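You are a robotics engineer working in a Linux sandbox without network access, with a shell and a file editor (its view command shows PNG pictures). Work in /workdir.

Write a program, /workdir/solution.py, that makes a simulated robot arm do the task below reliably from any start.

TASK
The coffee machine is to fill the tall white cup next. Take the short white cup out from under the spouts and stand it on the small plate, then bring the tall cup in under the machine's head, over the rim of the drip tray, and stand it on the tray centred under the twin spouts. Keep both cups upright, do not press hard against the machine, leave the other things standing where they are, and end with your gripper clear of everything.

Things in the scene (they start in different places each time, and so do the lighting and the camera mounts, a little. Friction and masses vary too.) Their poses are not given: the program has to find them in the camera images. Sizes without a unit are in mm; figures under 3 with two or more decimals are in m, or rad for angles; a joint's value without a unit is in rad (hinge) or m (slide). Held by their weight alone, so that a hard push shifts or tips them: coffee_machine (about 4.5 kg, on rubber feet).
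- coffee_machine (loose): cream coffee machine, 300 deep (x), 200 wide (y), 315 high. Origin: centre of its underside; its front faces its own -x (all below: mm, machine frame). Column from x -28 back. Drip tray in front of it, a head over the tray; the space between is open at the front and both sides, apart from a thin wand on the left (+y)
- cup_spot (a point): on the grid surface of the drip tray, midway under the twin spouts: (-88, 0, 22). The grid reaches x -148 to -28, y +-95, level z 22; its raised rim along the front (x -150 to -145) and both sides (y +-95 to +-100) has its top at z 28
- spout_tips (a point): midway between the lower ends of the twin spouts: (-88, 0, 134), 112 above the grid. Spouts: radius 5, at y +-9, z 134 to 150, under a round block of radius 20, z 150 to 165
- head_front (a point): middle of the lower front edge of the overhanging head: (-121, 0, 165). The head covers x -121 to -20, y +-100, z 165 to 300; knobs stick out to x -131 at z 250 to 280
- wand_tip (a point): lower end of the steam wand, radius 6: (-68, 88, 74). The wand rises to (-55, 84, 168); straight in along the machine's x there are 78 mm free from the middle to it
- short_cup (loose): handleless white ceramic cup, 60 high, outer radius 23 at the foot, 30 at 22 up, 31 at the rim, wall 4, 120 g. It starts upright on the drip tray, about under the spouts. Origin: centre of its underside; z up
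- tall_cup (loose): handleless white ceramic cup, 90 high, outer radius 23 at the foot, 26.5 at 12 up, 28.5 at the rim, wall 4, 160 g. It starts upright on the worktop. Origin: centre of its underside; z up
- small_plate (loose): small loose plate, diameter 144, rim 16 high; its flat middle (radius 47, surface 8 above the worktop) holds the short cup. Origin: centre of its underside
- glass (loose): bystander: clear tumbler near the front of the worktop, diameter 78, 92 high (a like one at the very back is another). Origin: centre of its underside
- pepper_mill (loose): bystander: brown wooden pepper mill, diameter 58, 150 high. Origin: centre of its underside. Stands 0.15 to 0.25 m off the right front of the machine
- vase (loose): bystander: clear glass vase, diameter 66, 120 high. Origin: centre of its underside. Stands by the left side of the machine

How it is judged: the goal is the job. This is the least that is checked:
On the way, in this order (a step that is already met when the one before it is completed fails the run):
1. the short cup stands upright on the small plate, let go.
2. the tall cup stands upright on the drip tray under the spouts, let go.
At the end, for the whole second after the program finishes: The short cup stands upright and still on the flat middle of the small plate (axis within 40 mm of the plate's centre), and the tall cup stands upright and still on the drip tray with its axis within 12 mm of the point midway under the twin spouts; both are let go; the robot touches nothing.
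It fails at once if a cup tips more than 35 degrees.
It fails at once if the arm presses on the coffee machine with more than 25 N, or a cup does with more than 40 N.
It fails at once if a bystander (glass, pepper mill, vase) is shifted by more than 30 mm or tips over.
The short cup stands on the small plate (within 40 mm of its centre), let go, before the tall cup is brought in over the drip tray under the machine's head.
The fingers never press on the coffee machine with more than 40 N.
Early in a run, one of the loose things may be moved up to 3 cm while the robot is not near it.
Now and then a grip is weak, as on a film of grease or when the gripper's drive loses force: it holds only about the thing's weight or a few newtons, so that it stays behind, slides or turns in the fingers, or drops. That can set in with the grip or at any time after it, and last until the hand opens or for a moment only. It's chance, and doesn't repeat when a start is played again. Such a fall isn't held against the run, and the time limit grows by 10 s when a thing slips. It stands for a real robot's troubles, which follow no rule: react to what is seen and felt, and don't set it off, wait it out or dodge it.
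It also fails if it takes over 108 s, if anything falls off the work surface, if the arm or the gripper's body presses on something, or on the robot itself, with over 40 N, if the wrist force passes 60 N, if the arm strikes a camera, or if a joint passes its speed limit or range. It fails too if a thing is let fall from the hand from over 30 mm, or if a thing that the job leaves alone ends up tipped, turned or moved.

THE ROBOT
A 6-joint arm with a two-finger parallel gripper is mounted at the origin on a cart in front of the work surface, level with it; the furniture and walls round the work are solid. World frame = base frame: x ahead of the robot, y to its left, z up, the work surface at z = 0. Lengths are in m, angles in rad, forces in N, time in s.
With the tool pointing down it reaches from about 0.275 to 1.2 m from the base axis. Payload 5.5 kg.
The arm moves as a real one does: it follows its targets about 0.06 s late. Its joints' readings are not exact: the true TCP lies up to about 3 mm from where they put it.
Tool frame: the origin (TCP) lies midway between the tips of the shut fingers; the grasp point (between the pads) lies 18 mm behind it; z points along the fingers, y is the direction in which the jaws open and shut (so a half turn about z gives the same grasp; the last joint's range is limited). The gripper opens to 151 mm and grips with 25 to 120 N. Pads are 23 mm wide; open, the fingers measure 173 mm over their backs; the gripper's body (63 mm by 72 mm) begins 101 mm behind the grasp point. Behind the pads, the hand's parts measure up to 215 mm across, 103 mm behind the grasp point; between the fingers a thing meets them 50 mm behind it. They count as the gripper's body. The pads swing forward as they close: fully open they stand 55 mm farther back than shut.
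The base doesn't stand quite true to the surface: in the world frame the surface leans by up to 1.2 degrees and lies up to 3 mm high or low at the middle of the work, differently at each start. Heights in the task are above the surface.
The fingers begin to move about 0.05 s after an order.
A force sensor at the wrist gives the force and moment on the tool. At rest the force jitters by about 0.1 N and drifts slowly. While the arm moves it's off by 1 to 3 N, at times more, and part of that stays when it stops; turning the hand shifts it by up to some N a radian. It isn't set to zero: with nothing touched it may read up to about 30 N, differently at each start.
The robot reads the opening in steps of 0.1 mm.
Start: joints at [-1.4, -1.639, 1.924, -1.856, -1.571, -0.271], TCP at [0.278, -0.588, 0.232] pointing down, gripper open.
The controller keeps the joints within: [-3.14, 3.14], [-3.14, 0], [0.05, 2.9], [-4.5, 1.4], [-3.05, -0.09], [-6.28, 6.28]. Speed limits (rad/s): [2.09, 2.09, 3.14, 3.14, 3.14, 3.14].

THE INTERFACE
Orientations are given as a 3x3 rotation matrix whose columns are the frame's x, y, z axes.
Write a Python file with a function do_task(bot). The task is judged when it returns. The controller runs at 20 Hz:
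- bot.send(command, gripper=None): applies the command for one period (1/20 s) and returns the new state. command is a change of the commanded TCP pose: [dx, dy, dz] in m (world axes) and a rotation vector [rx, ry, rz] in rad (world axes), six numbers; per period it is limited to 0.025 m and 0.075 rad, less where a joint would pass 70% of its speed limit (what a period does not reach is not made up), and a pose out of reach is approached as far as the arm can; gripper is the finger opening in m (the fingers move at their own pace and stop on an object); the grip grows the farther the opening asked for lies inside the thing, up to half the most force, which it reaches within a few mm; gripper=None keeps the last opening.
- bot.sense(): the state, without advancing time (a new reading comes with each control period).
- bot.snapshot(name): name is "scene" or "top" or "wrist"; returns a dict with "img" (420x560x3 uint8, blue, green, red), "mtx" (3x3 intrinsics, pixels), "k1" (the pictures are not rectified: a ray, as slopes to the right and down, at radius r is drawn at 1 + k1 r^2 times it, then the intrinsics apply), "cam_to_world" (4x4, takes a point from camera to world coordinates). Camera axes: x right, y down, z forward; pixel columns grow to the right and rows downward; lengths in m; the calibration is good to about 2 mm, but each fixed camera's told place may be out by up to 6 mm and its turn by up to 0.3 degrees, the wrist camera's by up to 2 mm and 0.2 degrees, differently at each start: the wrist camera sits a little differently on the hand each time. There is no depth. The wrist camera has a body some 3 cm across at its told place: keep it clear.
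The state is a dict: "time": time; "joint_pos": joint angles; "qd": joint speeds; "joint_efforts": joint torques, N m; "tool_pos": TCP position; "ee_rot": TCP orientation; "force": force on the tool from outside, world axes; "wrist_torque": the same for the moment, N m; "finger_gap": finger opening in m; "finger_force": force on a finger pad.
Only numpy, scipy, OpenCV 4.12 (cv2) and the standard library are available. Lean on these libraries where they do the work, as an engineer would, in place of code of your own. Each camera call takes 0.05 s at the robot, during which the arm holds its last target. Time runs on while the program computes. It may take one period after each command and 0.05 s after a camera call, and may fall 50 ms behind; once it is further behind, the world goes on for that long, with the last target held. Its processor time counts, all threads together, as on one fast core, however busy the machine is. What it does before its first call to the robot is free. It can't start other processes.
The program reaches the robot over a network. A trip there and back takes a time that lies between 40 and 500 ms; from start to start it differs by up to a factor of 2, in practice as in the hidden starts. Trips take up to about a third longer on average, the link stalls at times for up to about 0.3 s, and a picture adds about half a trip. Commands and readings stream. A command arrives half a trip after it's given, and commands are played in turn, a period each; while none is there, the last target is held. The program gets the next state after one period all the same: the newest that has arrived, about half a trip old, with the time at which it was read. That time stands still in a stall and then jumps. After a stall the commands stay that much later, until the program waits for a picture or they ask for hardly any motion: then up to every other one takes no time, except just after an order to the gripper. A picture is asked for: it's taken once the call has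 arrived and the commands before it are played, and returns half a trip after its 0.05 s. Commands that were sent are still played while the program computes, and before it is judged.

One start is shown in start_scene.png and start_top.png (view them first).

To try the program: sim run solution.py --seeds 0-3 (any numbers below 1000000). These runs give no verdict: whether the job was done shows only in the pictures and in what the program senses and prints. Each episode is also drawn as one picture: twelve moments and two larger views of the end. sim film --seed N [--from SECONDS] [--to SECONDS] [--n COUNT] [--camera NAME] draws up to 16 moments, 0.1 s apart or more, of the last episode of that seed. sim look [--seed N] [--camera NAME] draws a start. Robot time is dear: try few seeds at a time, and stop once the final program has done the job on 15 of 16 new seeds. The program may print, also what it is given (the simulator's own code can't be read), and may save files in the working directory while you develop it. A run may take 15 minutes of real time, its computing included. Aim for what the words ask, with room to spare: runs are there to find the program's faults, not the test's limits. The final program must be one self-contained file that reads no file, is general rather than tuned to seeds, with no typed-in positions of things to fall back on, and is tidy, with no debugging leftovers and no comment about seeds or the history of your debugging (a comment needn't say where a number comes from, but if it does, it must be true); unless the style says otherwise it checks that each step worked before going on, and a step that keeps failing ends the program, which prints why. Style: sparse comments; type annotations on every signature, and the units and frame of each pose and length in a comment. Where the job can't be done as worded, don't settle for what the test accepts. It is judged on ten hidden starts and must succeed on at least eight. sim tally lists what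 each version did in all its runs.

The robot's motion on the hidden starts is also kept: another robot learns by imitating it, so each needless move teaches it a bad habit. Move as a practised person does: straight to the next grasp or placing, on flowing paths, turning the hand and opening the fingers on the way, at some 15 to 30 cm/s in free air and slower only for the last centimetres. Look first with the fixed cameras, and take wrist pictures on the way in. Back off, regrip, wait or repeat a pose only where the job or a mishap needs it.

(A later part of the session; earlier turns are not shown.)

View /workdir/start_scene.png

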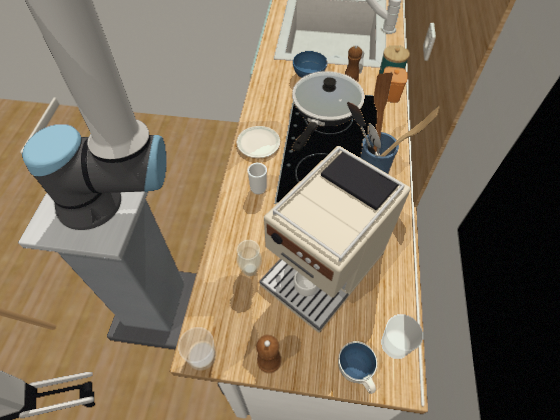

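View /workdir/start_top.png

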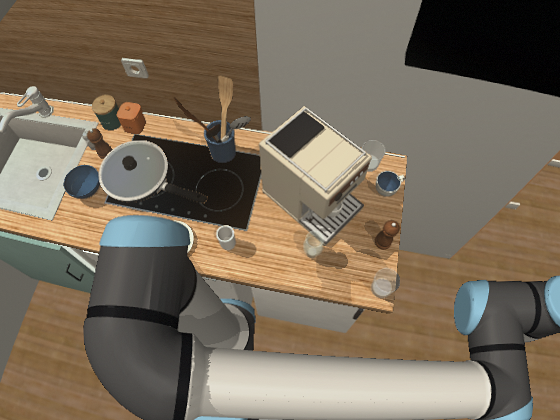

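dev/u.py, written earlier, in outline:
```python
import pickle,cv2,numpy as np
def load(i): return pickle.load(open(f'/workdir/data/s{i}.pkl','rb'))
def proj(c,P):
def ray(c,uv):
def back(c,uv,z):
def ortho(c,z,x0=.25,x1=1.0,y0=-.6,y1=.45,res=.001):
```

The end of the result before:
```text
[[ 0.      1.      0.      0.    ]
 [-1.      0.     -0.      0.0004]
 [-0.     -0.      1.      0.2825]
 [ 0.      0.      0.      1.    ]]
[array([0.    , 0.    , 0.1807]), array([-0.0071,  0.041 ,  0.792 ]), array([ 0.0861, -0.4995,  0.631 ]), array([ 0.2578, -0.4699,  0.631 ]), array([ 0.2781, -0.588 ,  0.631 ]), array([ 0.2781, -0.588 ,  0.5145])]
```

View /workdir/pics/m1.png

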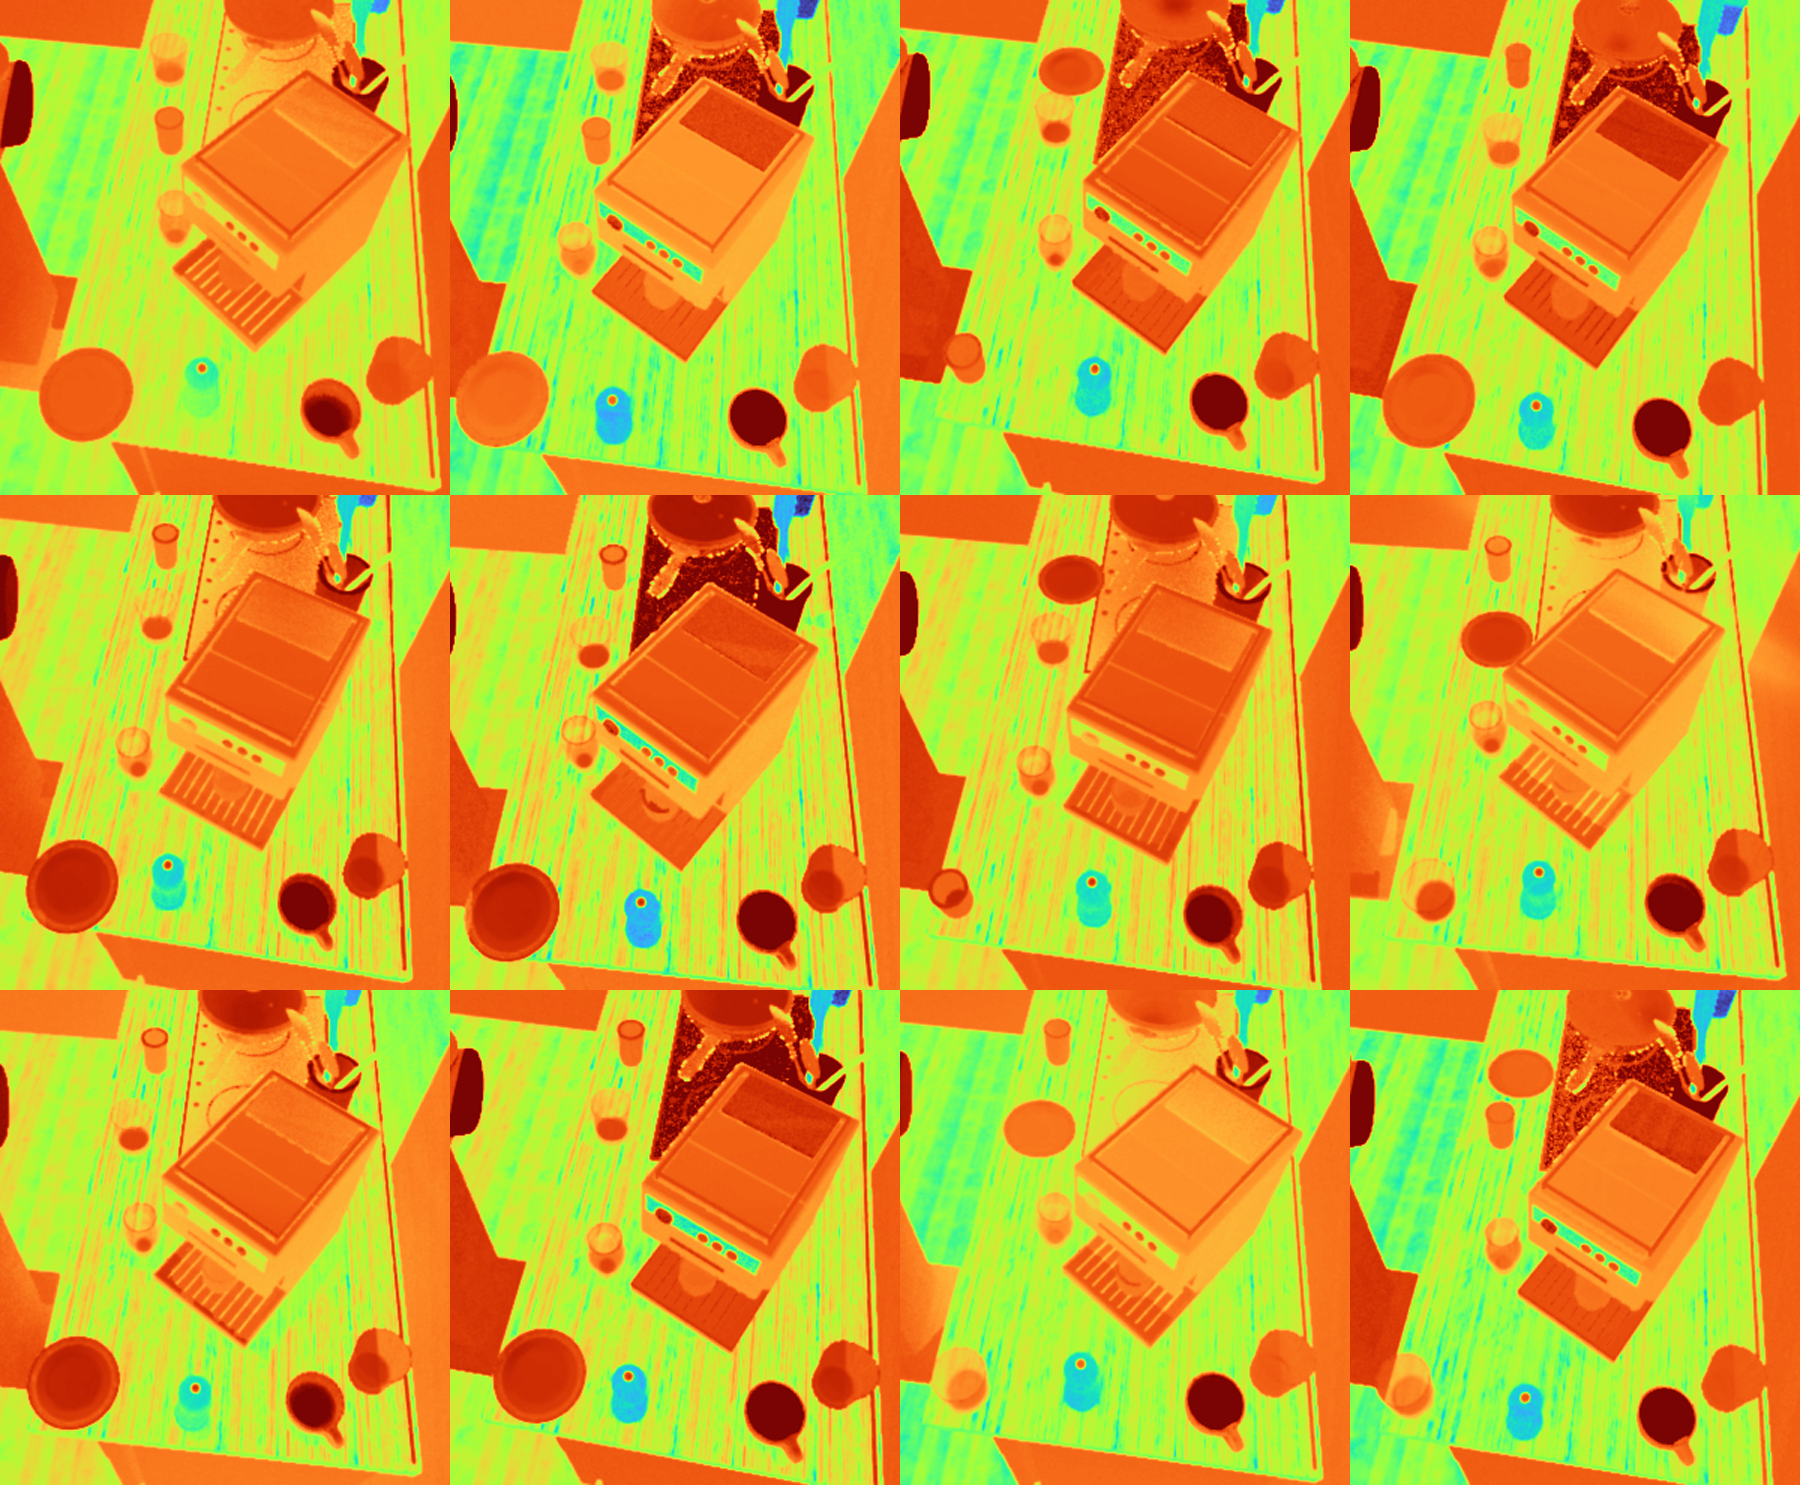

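```bash
cd /workdir; cat > dev/probe2.py <<'E'
import numpy as np, pickle
from scipy.spatial.transform import Rotation as Rot
def RR(yaw,p):
    yaw,p=np.radians([yaw,p]);z=np.array([np.cos(p)*np.cos(yaw),np.cos(p)*np.sin(yaw),-np.sin(p)]);x=np.array([np.sin(p)*np.cos(yaw),np.sin(p)*np.sin(yaw),np.cos(p)])
    return np.c_[x,np.cross(z,x),z]
def do_task(bot):
    s=bot.sense();P=s['tool_pos'].copy();R=s['ee_rot'].copy();L=[];S=[]
    def go(p,r,T,g=None):
        nonlocal P,R
        n=int(T*20);dp=np.array(p)-P;dr=Rot.from_matrix(r@R.T).as_rotvec();u=np.linspace(0,1,n+1);u=u*u*(3-2*u)
        for k in np.diff(u): L.append(bot.send(np.r_[dp*k,dr*k],g))
        P=np.array(p);R=r
        for i in range(3): L.append(bot.send(np.zeros(6),g))
    def snap():
        d={n:bot.snapshot(n) for n in['wrist','scene','top']};d['s']=bot.sense();S.append(d);print(d['s']['tool_pos']-P,d['s']['joint_pos'].round(2),d['s']['finger_gap'])
    c=np.array([.652,-.179,.062]);r=RR(48,38);h=np.array([np.cos(.84),np.sin(.84),0])
    go(c-.16*h+[0,0,.14],r,4,.09);snap()
    go(c-.09*h+[0,0,.05],r,1.5);snap()
    go(c-.06*h+[0,0,.025],r,1);snap()
    go(c-.16*h+[0,0,.17],r,2,.06);snap()
    r=RR(62,38)
    go([.45,.04,.2],r,2.5,.09);snap()
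    go([.46,.07,.13],r,1.5,.09);snap()
    go([.42,-.2,.35],RR(0,0.1)@Rot.from_rotvec([0,0,np.pi/2]).as_matrix() if 0 else RR(62,30),3,.0);snap()
    pickle.dump((S,L),open('/workdir/data/probe2.pkl','wb'))
E
sim run dev/probe2.py --seeds 1 --film; python3 - <<'E'
import sys;sys.path.insert(0,'dev')
from u import *
S,L=pickle.load(open('data/probe2.pkl','rb'))
cv2.imwrite('pics/m1.png',np.vstack([np.hstack([S[i][n]['img'] for n in['wrist','scene','top']]) for i in (0,1,2)]))
cv2.imwrite('pics/m2.png',np.vstack([np.hstack([S[i][n]['img'] for n in['wrist','scene','top']]) for i in (3,4,5,6)]))
E
ls pics
```

View /workdir/pics/m1.png

View /workdir/pics/m2.png

```text
seed 1: ran (22.94 s)
  peaks (forces smoothed over 0.04 s; joint_speed as a share of its limit): {'wrist_N': 1.28, 'joint_speed': 0.26}
  printed:
    [-2.77622479e-07 -2.04785778e-06  1.67117364e-06] [-1.29 -1.56  2.07 -1.49 -0.84 -2.36] 0.090016
    [-2.84472764e-06  1.79703228e-06 -9.46034435e-07] [-1.19 -1.49  2.2  -1.77 -0.78 -2.24] 0.090016
    [-2.15718375e-06  8.25527411e-06 -4.59488800e-07] [-1.14 -1.45  2.24 -1.88 -0.76 -2.18] 0.090016
    [-4.57939650e-06 -2.23486228e-07 -2.94905404e-06] [-1.29 -1.59  2.04 -1.43 -0.84 -2.36] 0.059972
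    [-2.57553075e-06  3.91538633e-06  4.60001550e-07] [-1.14 -2.05  2.42 -1.28 -0.89 -2.46] 0.090016
    [-1.73780304e-07  3.70884253e-06  3.48832881e-06] [-1.07 -2.    2.54 -1.5  -0.85 -2.39] 0.090016
    [-6.31301160e-07  2.81450583e-06  4.88824280e-06] [-1.41 -1.71  1.96 -0.88 -1.02 -2.78] 0.0
seed 1 drawn, picture: /workdir/pics/film_13_1.png
1 run
film_13_1.png
look_1.png
look_2.png
m1.png
m2.png
```

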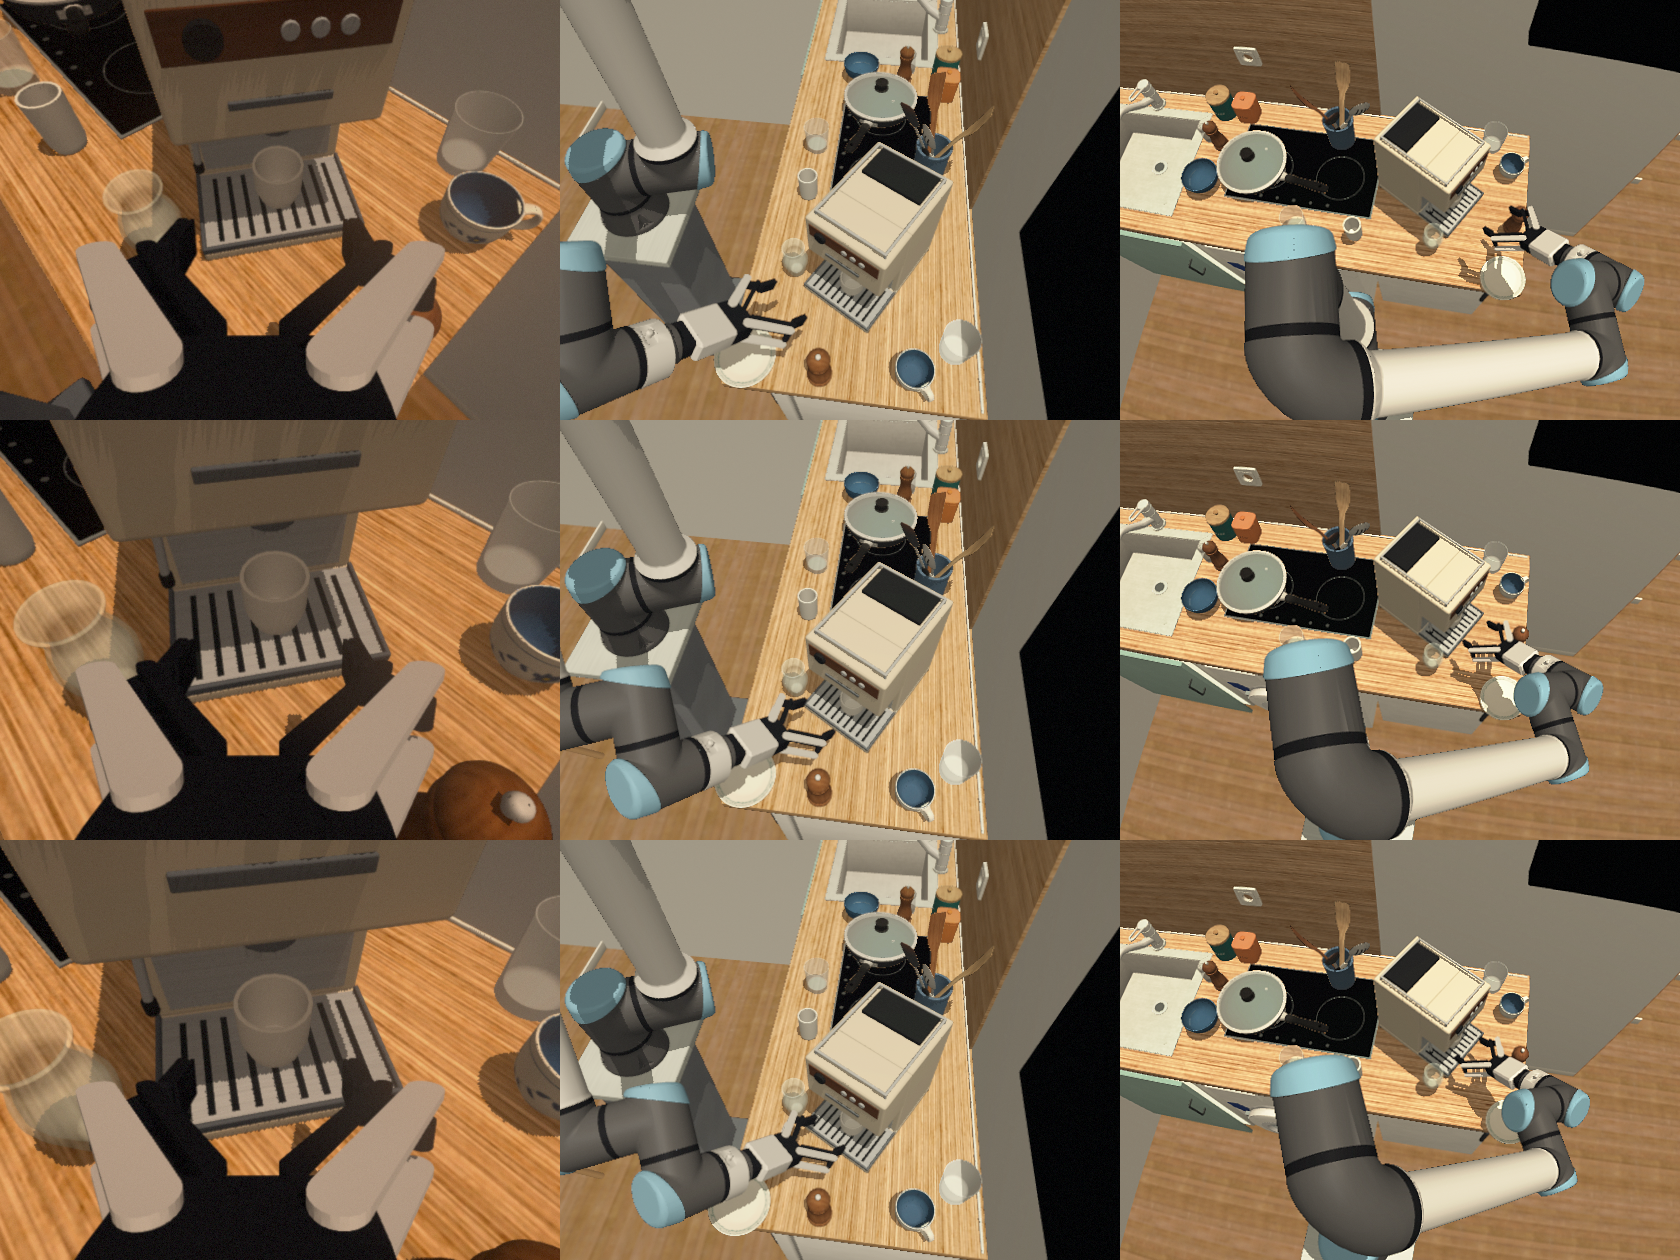

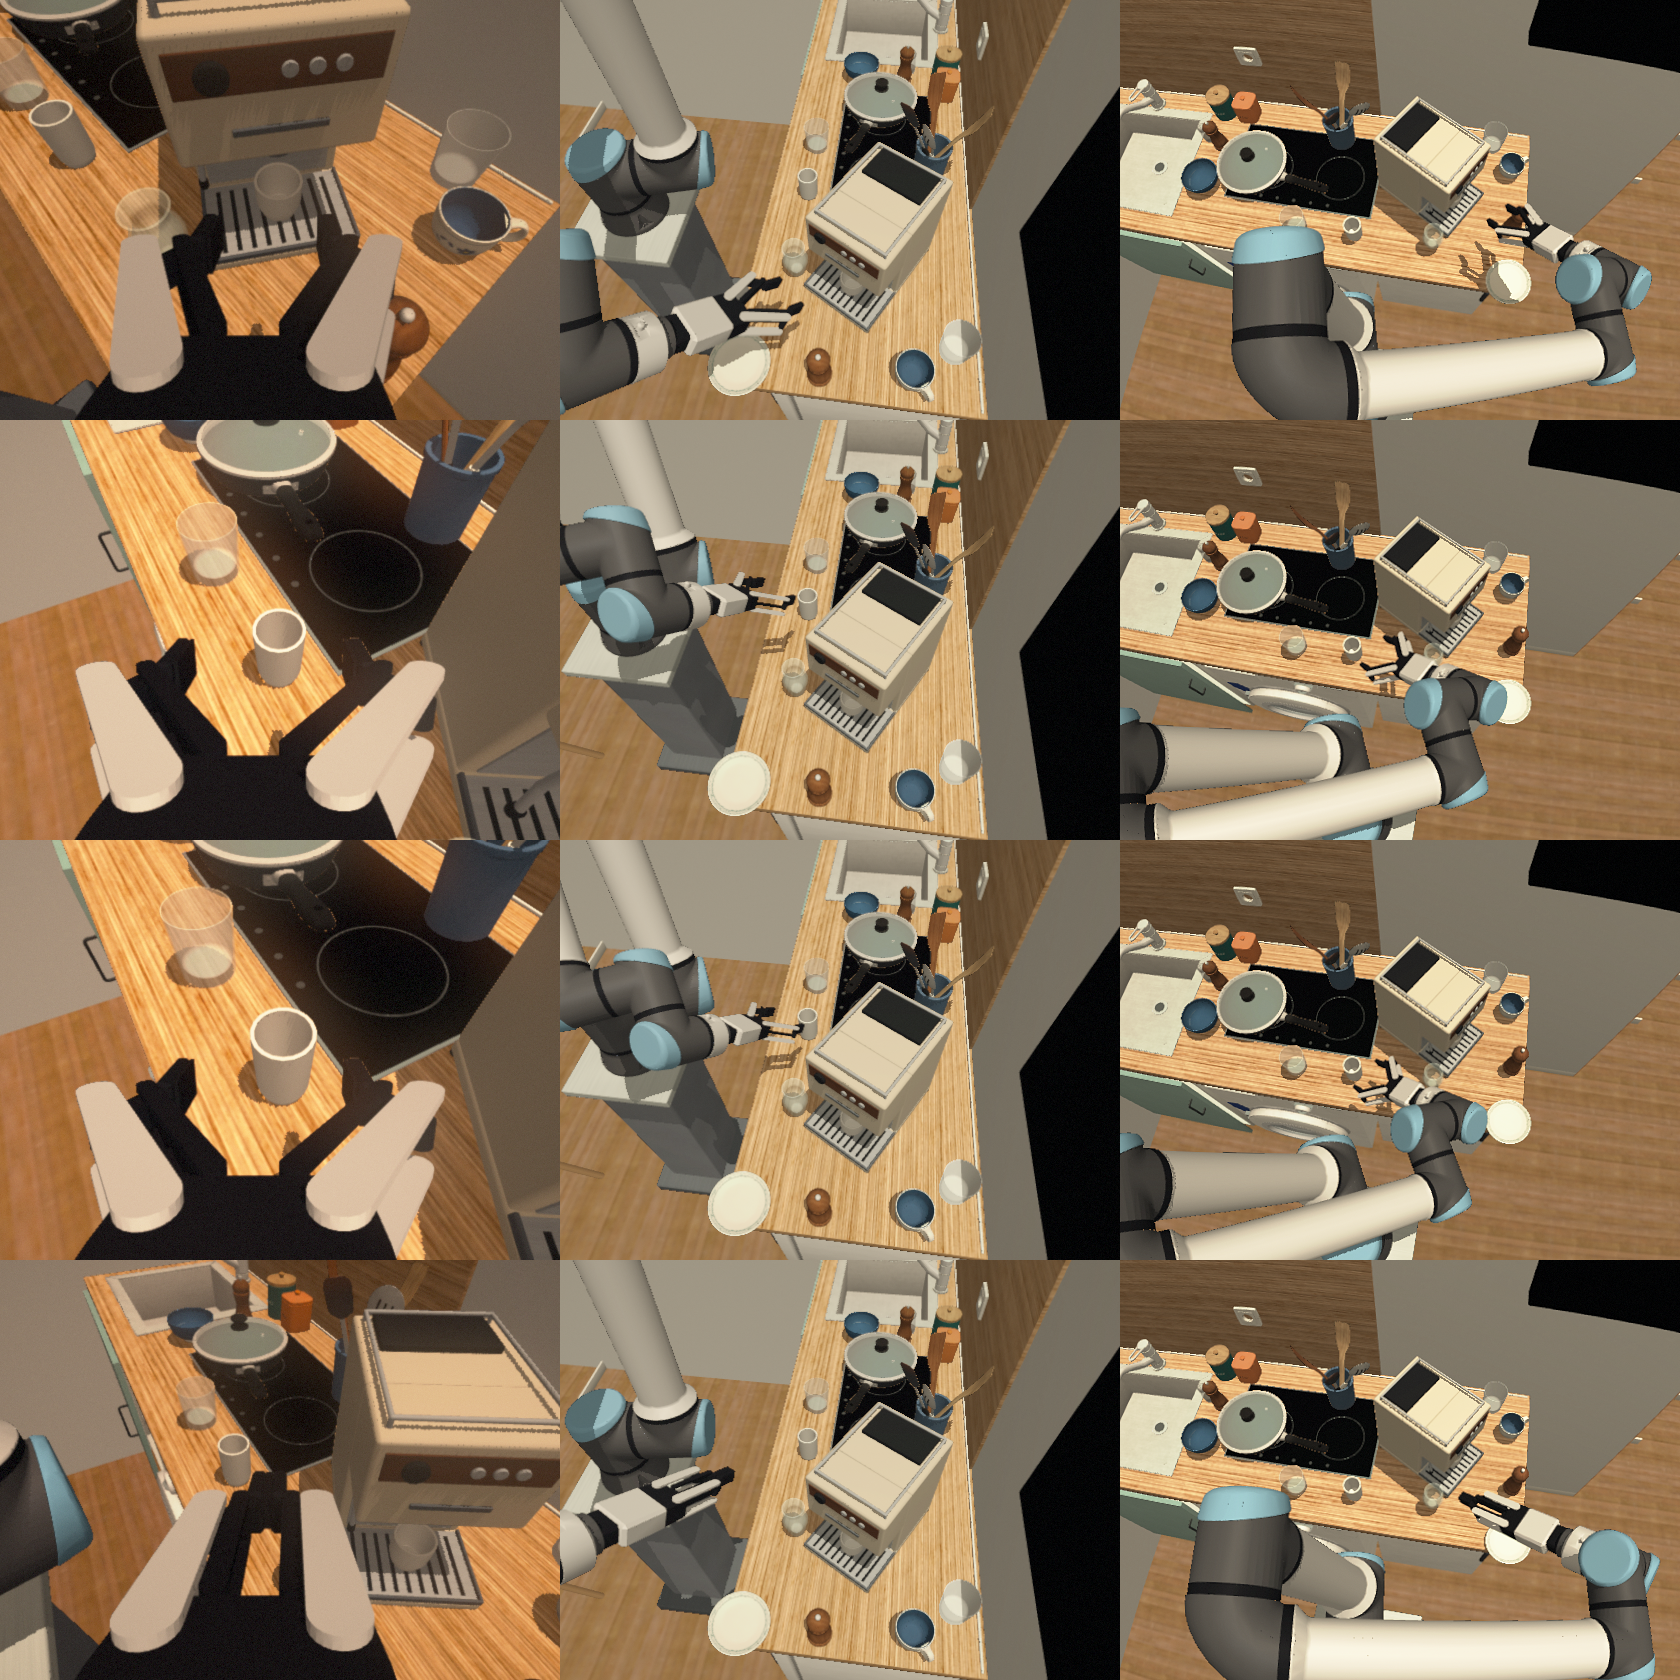

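```bash
cd /workdir; python3 - <<'E'
import sys;sys.path.insert(0,'dev')
from u import *
S,L=pickle.load(open('data/probe2.pkl','rb'))
def plane(c,T,ax,val,r0,r1,res,step=.02):
    # image of plane in frame T; ax=(u,v,n)
    U,V=np.meshgrid(np.arange(*r0,res),np.arange(*r1,res))
    P=np.zeros(U.shape+(3,));P[...,ax[0]]=U;P[...,ax[1]]=V;P[...,ax[2]]=val
    uv=proj(c,P@T[:3,:3].T+T[:3,3]).astype('f4');im=cv2.remap(c['img'],uv[...,0],uv[...,1],cv2.INTER_CUBIC)
    im=(255*(im/255.)**.6).astype('u1')
    for u in np.arange(np.ceil(r0[0]/step),r0[1]/step)*step:
        k=int(round((u-r0[0])/res));im[::3,min(k,im.shape[1]-1)]=(0,255,0);cv2.putText(im,f'{u*1000:.0f}',(k,12),0,.4,(0,0,255))
    for u in np.arange(np.ceil(r1[0]/step),r1[1]/step)*step:
        k=int(round((u-r1[0])/res));im[min(k,im.shape[0]-1),::3]=(0,255,0);cv2.putText(im,f'{u*1000:.0f}',(0,k),0,.4,(0,0,255))
    return im
import inspect
def TT(s):
    T=np.eye(4);T[:3,:3]=s['ee_rot'];T[:3,3]=s['tool_pos'];return T
ims=[]
for i,n,ax,v in[(0,'scene',(2,1,0),.022),(3,'scene',(2,1,0),.022),(0,'wrist',(2,1,0),.022),(3,'wrist',(2,1,0),.022),(6,'scene',(2,0,1),.03),(4,'scene',(2,0,1),.03)]:
    ims.append(plane(S[i][n],TT(S[i]['s']),ax,v,(-.36,.03),(-.11,.11),.0005))
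cv2.imwrite('pics/m1.png',np.vstack([np.hstack(ims[i:i+2]) for i in(0,2,4)]))
for i in (0,6,4): print(np.linalg.inv(TT(S[i]['s']))@S[i]['scene']['cam_to_world'][:,3])
F=np.array([s['force'] for s in L]);t=np.array([s['time'] for s in L]);print(np.c_[t,F][::8])
E
```

View /workdir/pics/m1.png

View /workdir/pics/film_13_1.png

```text
[ 0.5407  0.3258 -0.6081  1.    ]
[ 0.4407  0.4373 -0.5416  1.    ]
[ 0.3401  0.5235 -0.8681  1.    ]
[[ 0.      1.1169 -7.236  -3.2673]
 [ 0.3917  0.9279 -7.3886 -3.1438]
 [ 0.7833  1.2465 -6.827  -3.4914]
 [ 1.1917  0.9151 -6.5027 -3.271 ]
 [ 1.5917  0.6344 -4.8228 -2.9975]
 [ 1.9917  0.8177 -5.0754 -2.2589]
 [ 2.3833  0.8615 -4.4455 -1.659 ]
 [ 2.7833  0.0547 -4.047  -0.6714]
 [ 3.1917 -0.0543 -4.5058 -2.5588]
 [ 3.5917 -0.7964 -4.0694 -2.6482]
 [ 3.9833 -1.0884 -3.8844 -1.9055]
 [ 5.1333 -0.8645 -4.2078 -1.25  ]
 [ 5.5333 -0.7122 -4.3003 -1.2227]
 [ 5.9333 -1.0562 -4.2219 -2.0693]
 [ 6.3333 -1.3887 -3.7205 -2.4384]
 [ 7.4667 -1.0251 -4.5625 -1.1719]
 [ 7.875  -0.9863 -4.1728 -1.9665]
 [ 8.2583 -1.2236 -4.2051 -2.0379]
 [ 9.3917 -1.1159 -3.8349 -2.5911]
 [ 9.7833 -1.0226 -4.5162 -1.6297]
 [10.2    -0.8361 -4.0675 -1.1004]
 [10.5917 -0.7022 -4.2579 -1.9948]
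 [11.     -1.1787 -4.8575 -1.514 ]
 [12.1333 -1.2126 -4.6172 -1.9074]
 [12.5333 -1.2521 -4.7087 -1.4413]
 [12.9333 -0.336  -4.079  -1.1451]
 [13.3333 -0.5226 -4.0899 -1.8328]
 [13.725  -1.1353 -4.4216 -2.3526]
 [14.1333 -1.24   -4.1204 -1.868 ]
 [14.525  -1.6252 -3.5401 -1.989 ]
 [15.65   -1.2654 -4.5245 -1.791 ]
 [16.0417 -1.4192 -4.5752 -2.1006]
 [16.45   -1.0068 -4.1678 -1.9128]
 [16.8333 -1.1061 -4.1444 -2.5831]
 [17.9667 -0.8401 -3.6775 -2.076 ]
 [18.3667 -0.7213 -4.2485 -1.951 ]
 [18.7583 -1.2003 -4.3292 -1.4132]
 [19.1667 -1.8664 -5.4117 -1.6529]
 [19.5667 -1.2908 -4.713  -2.0337]
 [19.9583 -1.5108 -4.4344 -1.49  ]
 [20.3667 -1.3603 -5.2067 -1.4842]
 [20.7667 -1.5048 -5.1872 -1.487 ]]
```

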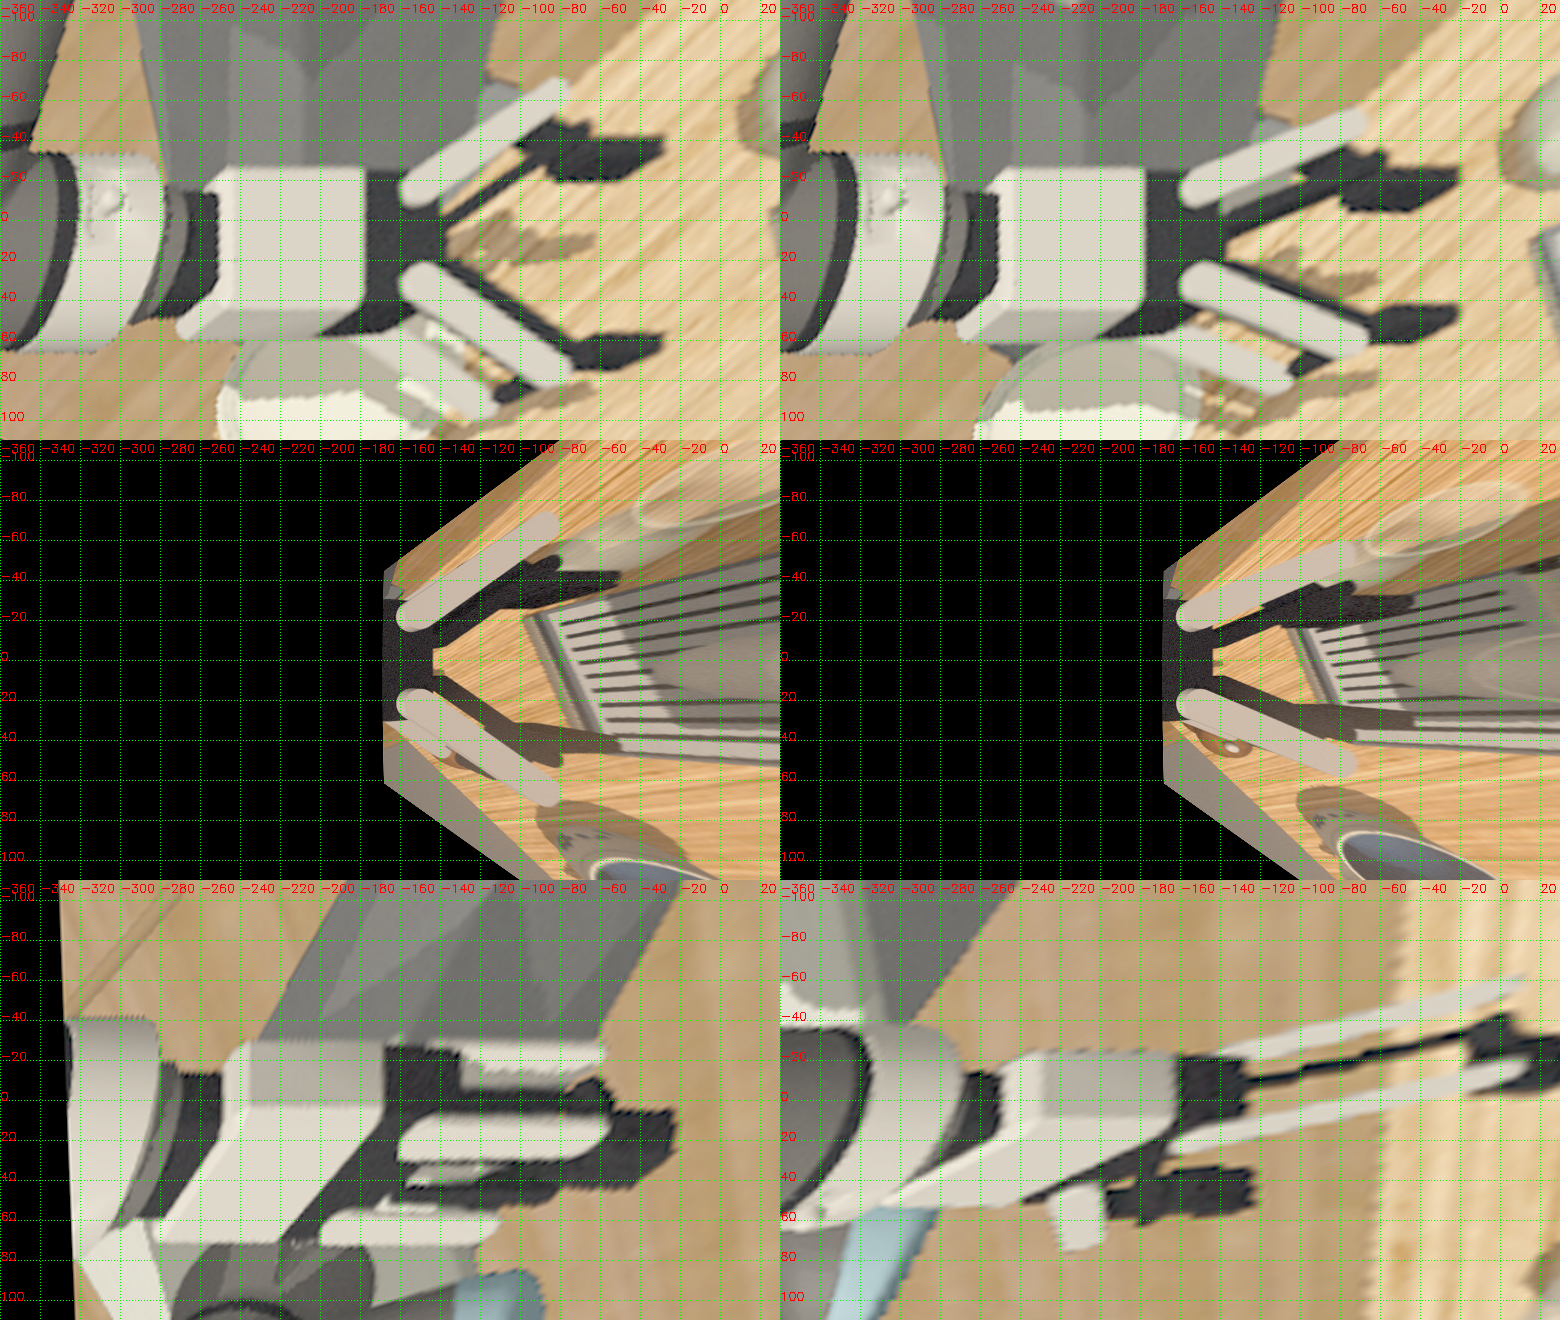

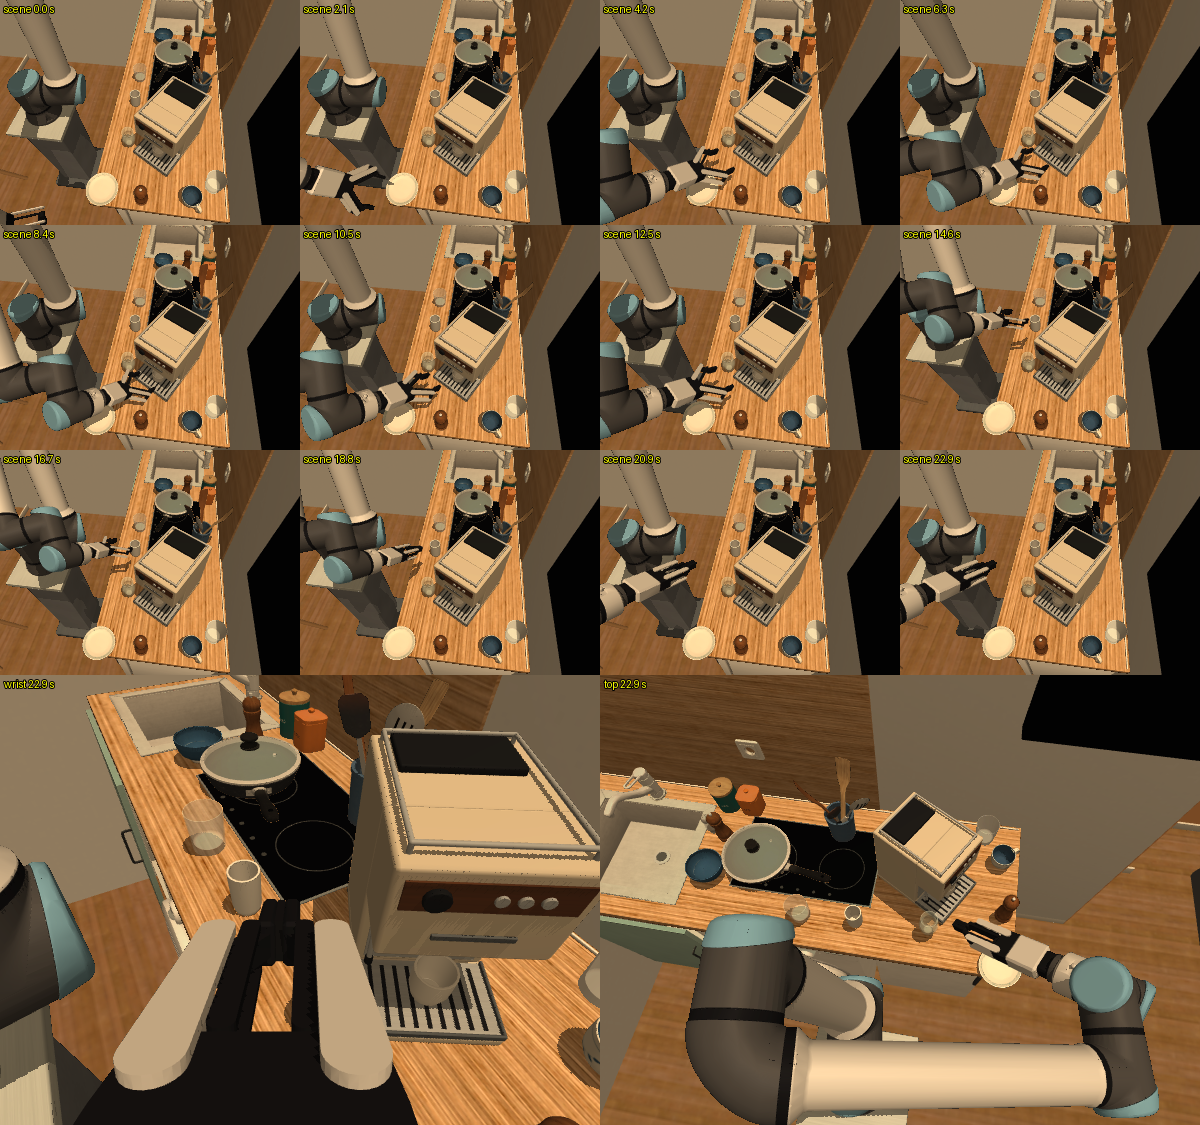

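```bash
cd /workdir; cat >> dev/u.py <<'E'
def plane(c,T,ax,val,r0,r1,res,step=.02,gam=.6):
    U,V=np.meshgrid(np.arange(*r0,res),np.arange(*r1,res))
    P=np.zeros(U.shape+(3,));P[...,ax[0]]=U;P[...,ax[1]]=V;P[...,ax[2]]=val
    uv=proj(c,P@T[:3,:3].T+T[:3,3]).astype('f4');im=cv2.remap(c['img'],uv[...,0],uv[...,1],cv2.INTER_CUBIC)
    im=(255*(im/255.)**gam).astype('u1')
    for u in np.arange(np.ceil(r0[0]/step),r0[1]/step)*step:
        k=int(round((u-r0[0])/res));im[::4,min(k,im.shape[1]-1)]=(0,255,0);cv2.putText(im,f'{u*1000:.0f}',(k,12),0,.4,(0,0,255))
    for u in np.arange(np.ceil(r1[0]/step),r1[1]/step)*step:
        k=int(round((u-r1[0])/res));im[min(k,im.shape[0]-1),::4]=(0,255,0);cv2.putText(im,f'{u*1000:.0f}',(0,k),0,.4,(0,0,255))
    return im
def MT(x,y,z,a):
    T=np.eye(4);T[:2,:2]=[[np.cos(a),-np.sin(a)],[np.sin(a),np.cos(a)]];T[:3,3]=x,y,z;return T
E
python3 - <<'E'
import sys;sys.path.insert(0,'dev')
from u import *
S,L=pickle.load(open('data/probe2.pkl','rb'))
a=np.radians(58.8);T=MT(.62+.15*np.cos(a),-.232+.15*np.sin(a),0,a);print(T)
ims=[plane(S[i][n],T,(1,0,2),.022,(-.12,.12),(-.17,0),.0003) for i,n in[(0,'wrist'),(1,'wrist'),(2,'wrist'),(6,'wrist'),(6,'scene'),(6,'top')]]
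cv2.imwrite('pics/m1.png',np.vstack([np.hstack(ims[i:i+2]) for i in(0,2,4)]))
ims=[plane(S[i][n],T,(1,2,0),-.121,(-.12,.12),(.15,.33),.0004) for i,n in[(0,'wrist'),(3,'wrist'),(6,'scene')]]
im2=[plane(S[i][n],T,(1,0,2),.3,(-.12,.12),(-.14,.17),.0004) for i,n in[(6,'wrist'),(6,'scene'),(6,'top')]]
cv2.imwrite('pics/m2.png',np.vstack([np.hstack(ims),np.hstack(im2)]))
E
```

View /workdir/pics/m1.png

View /workdir/pics/m2.png

```text
[[ 0.518  -0.8554  0.      0.6977]
 [ 0.8554  0.518   0.     -0.1037]
 [ 0.      0.      1.      0.    ]
 [ 0.      0.      0.      1.    ]]
```

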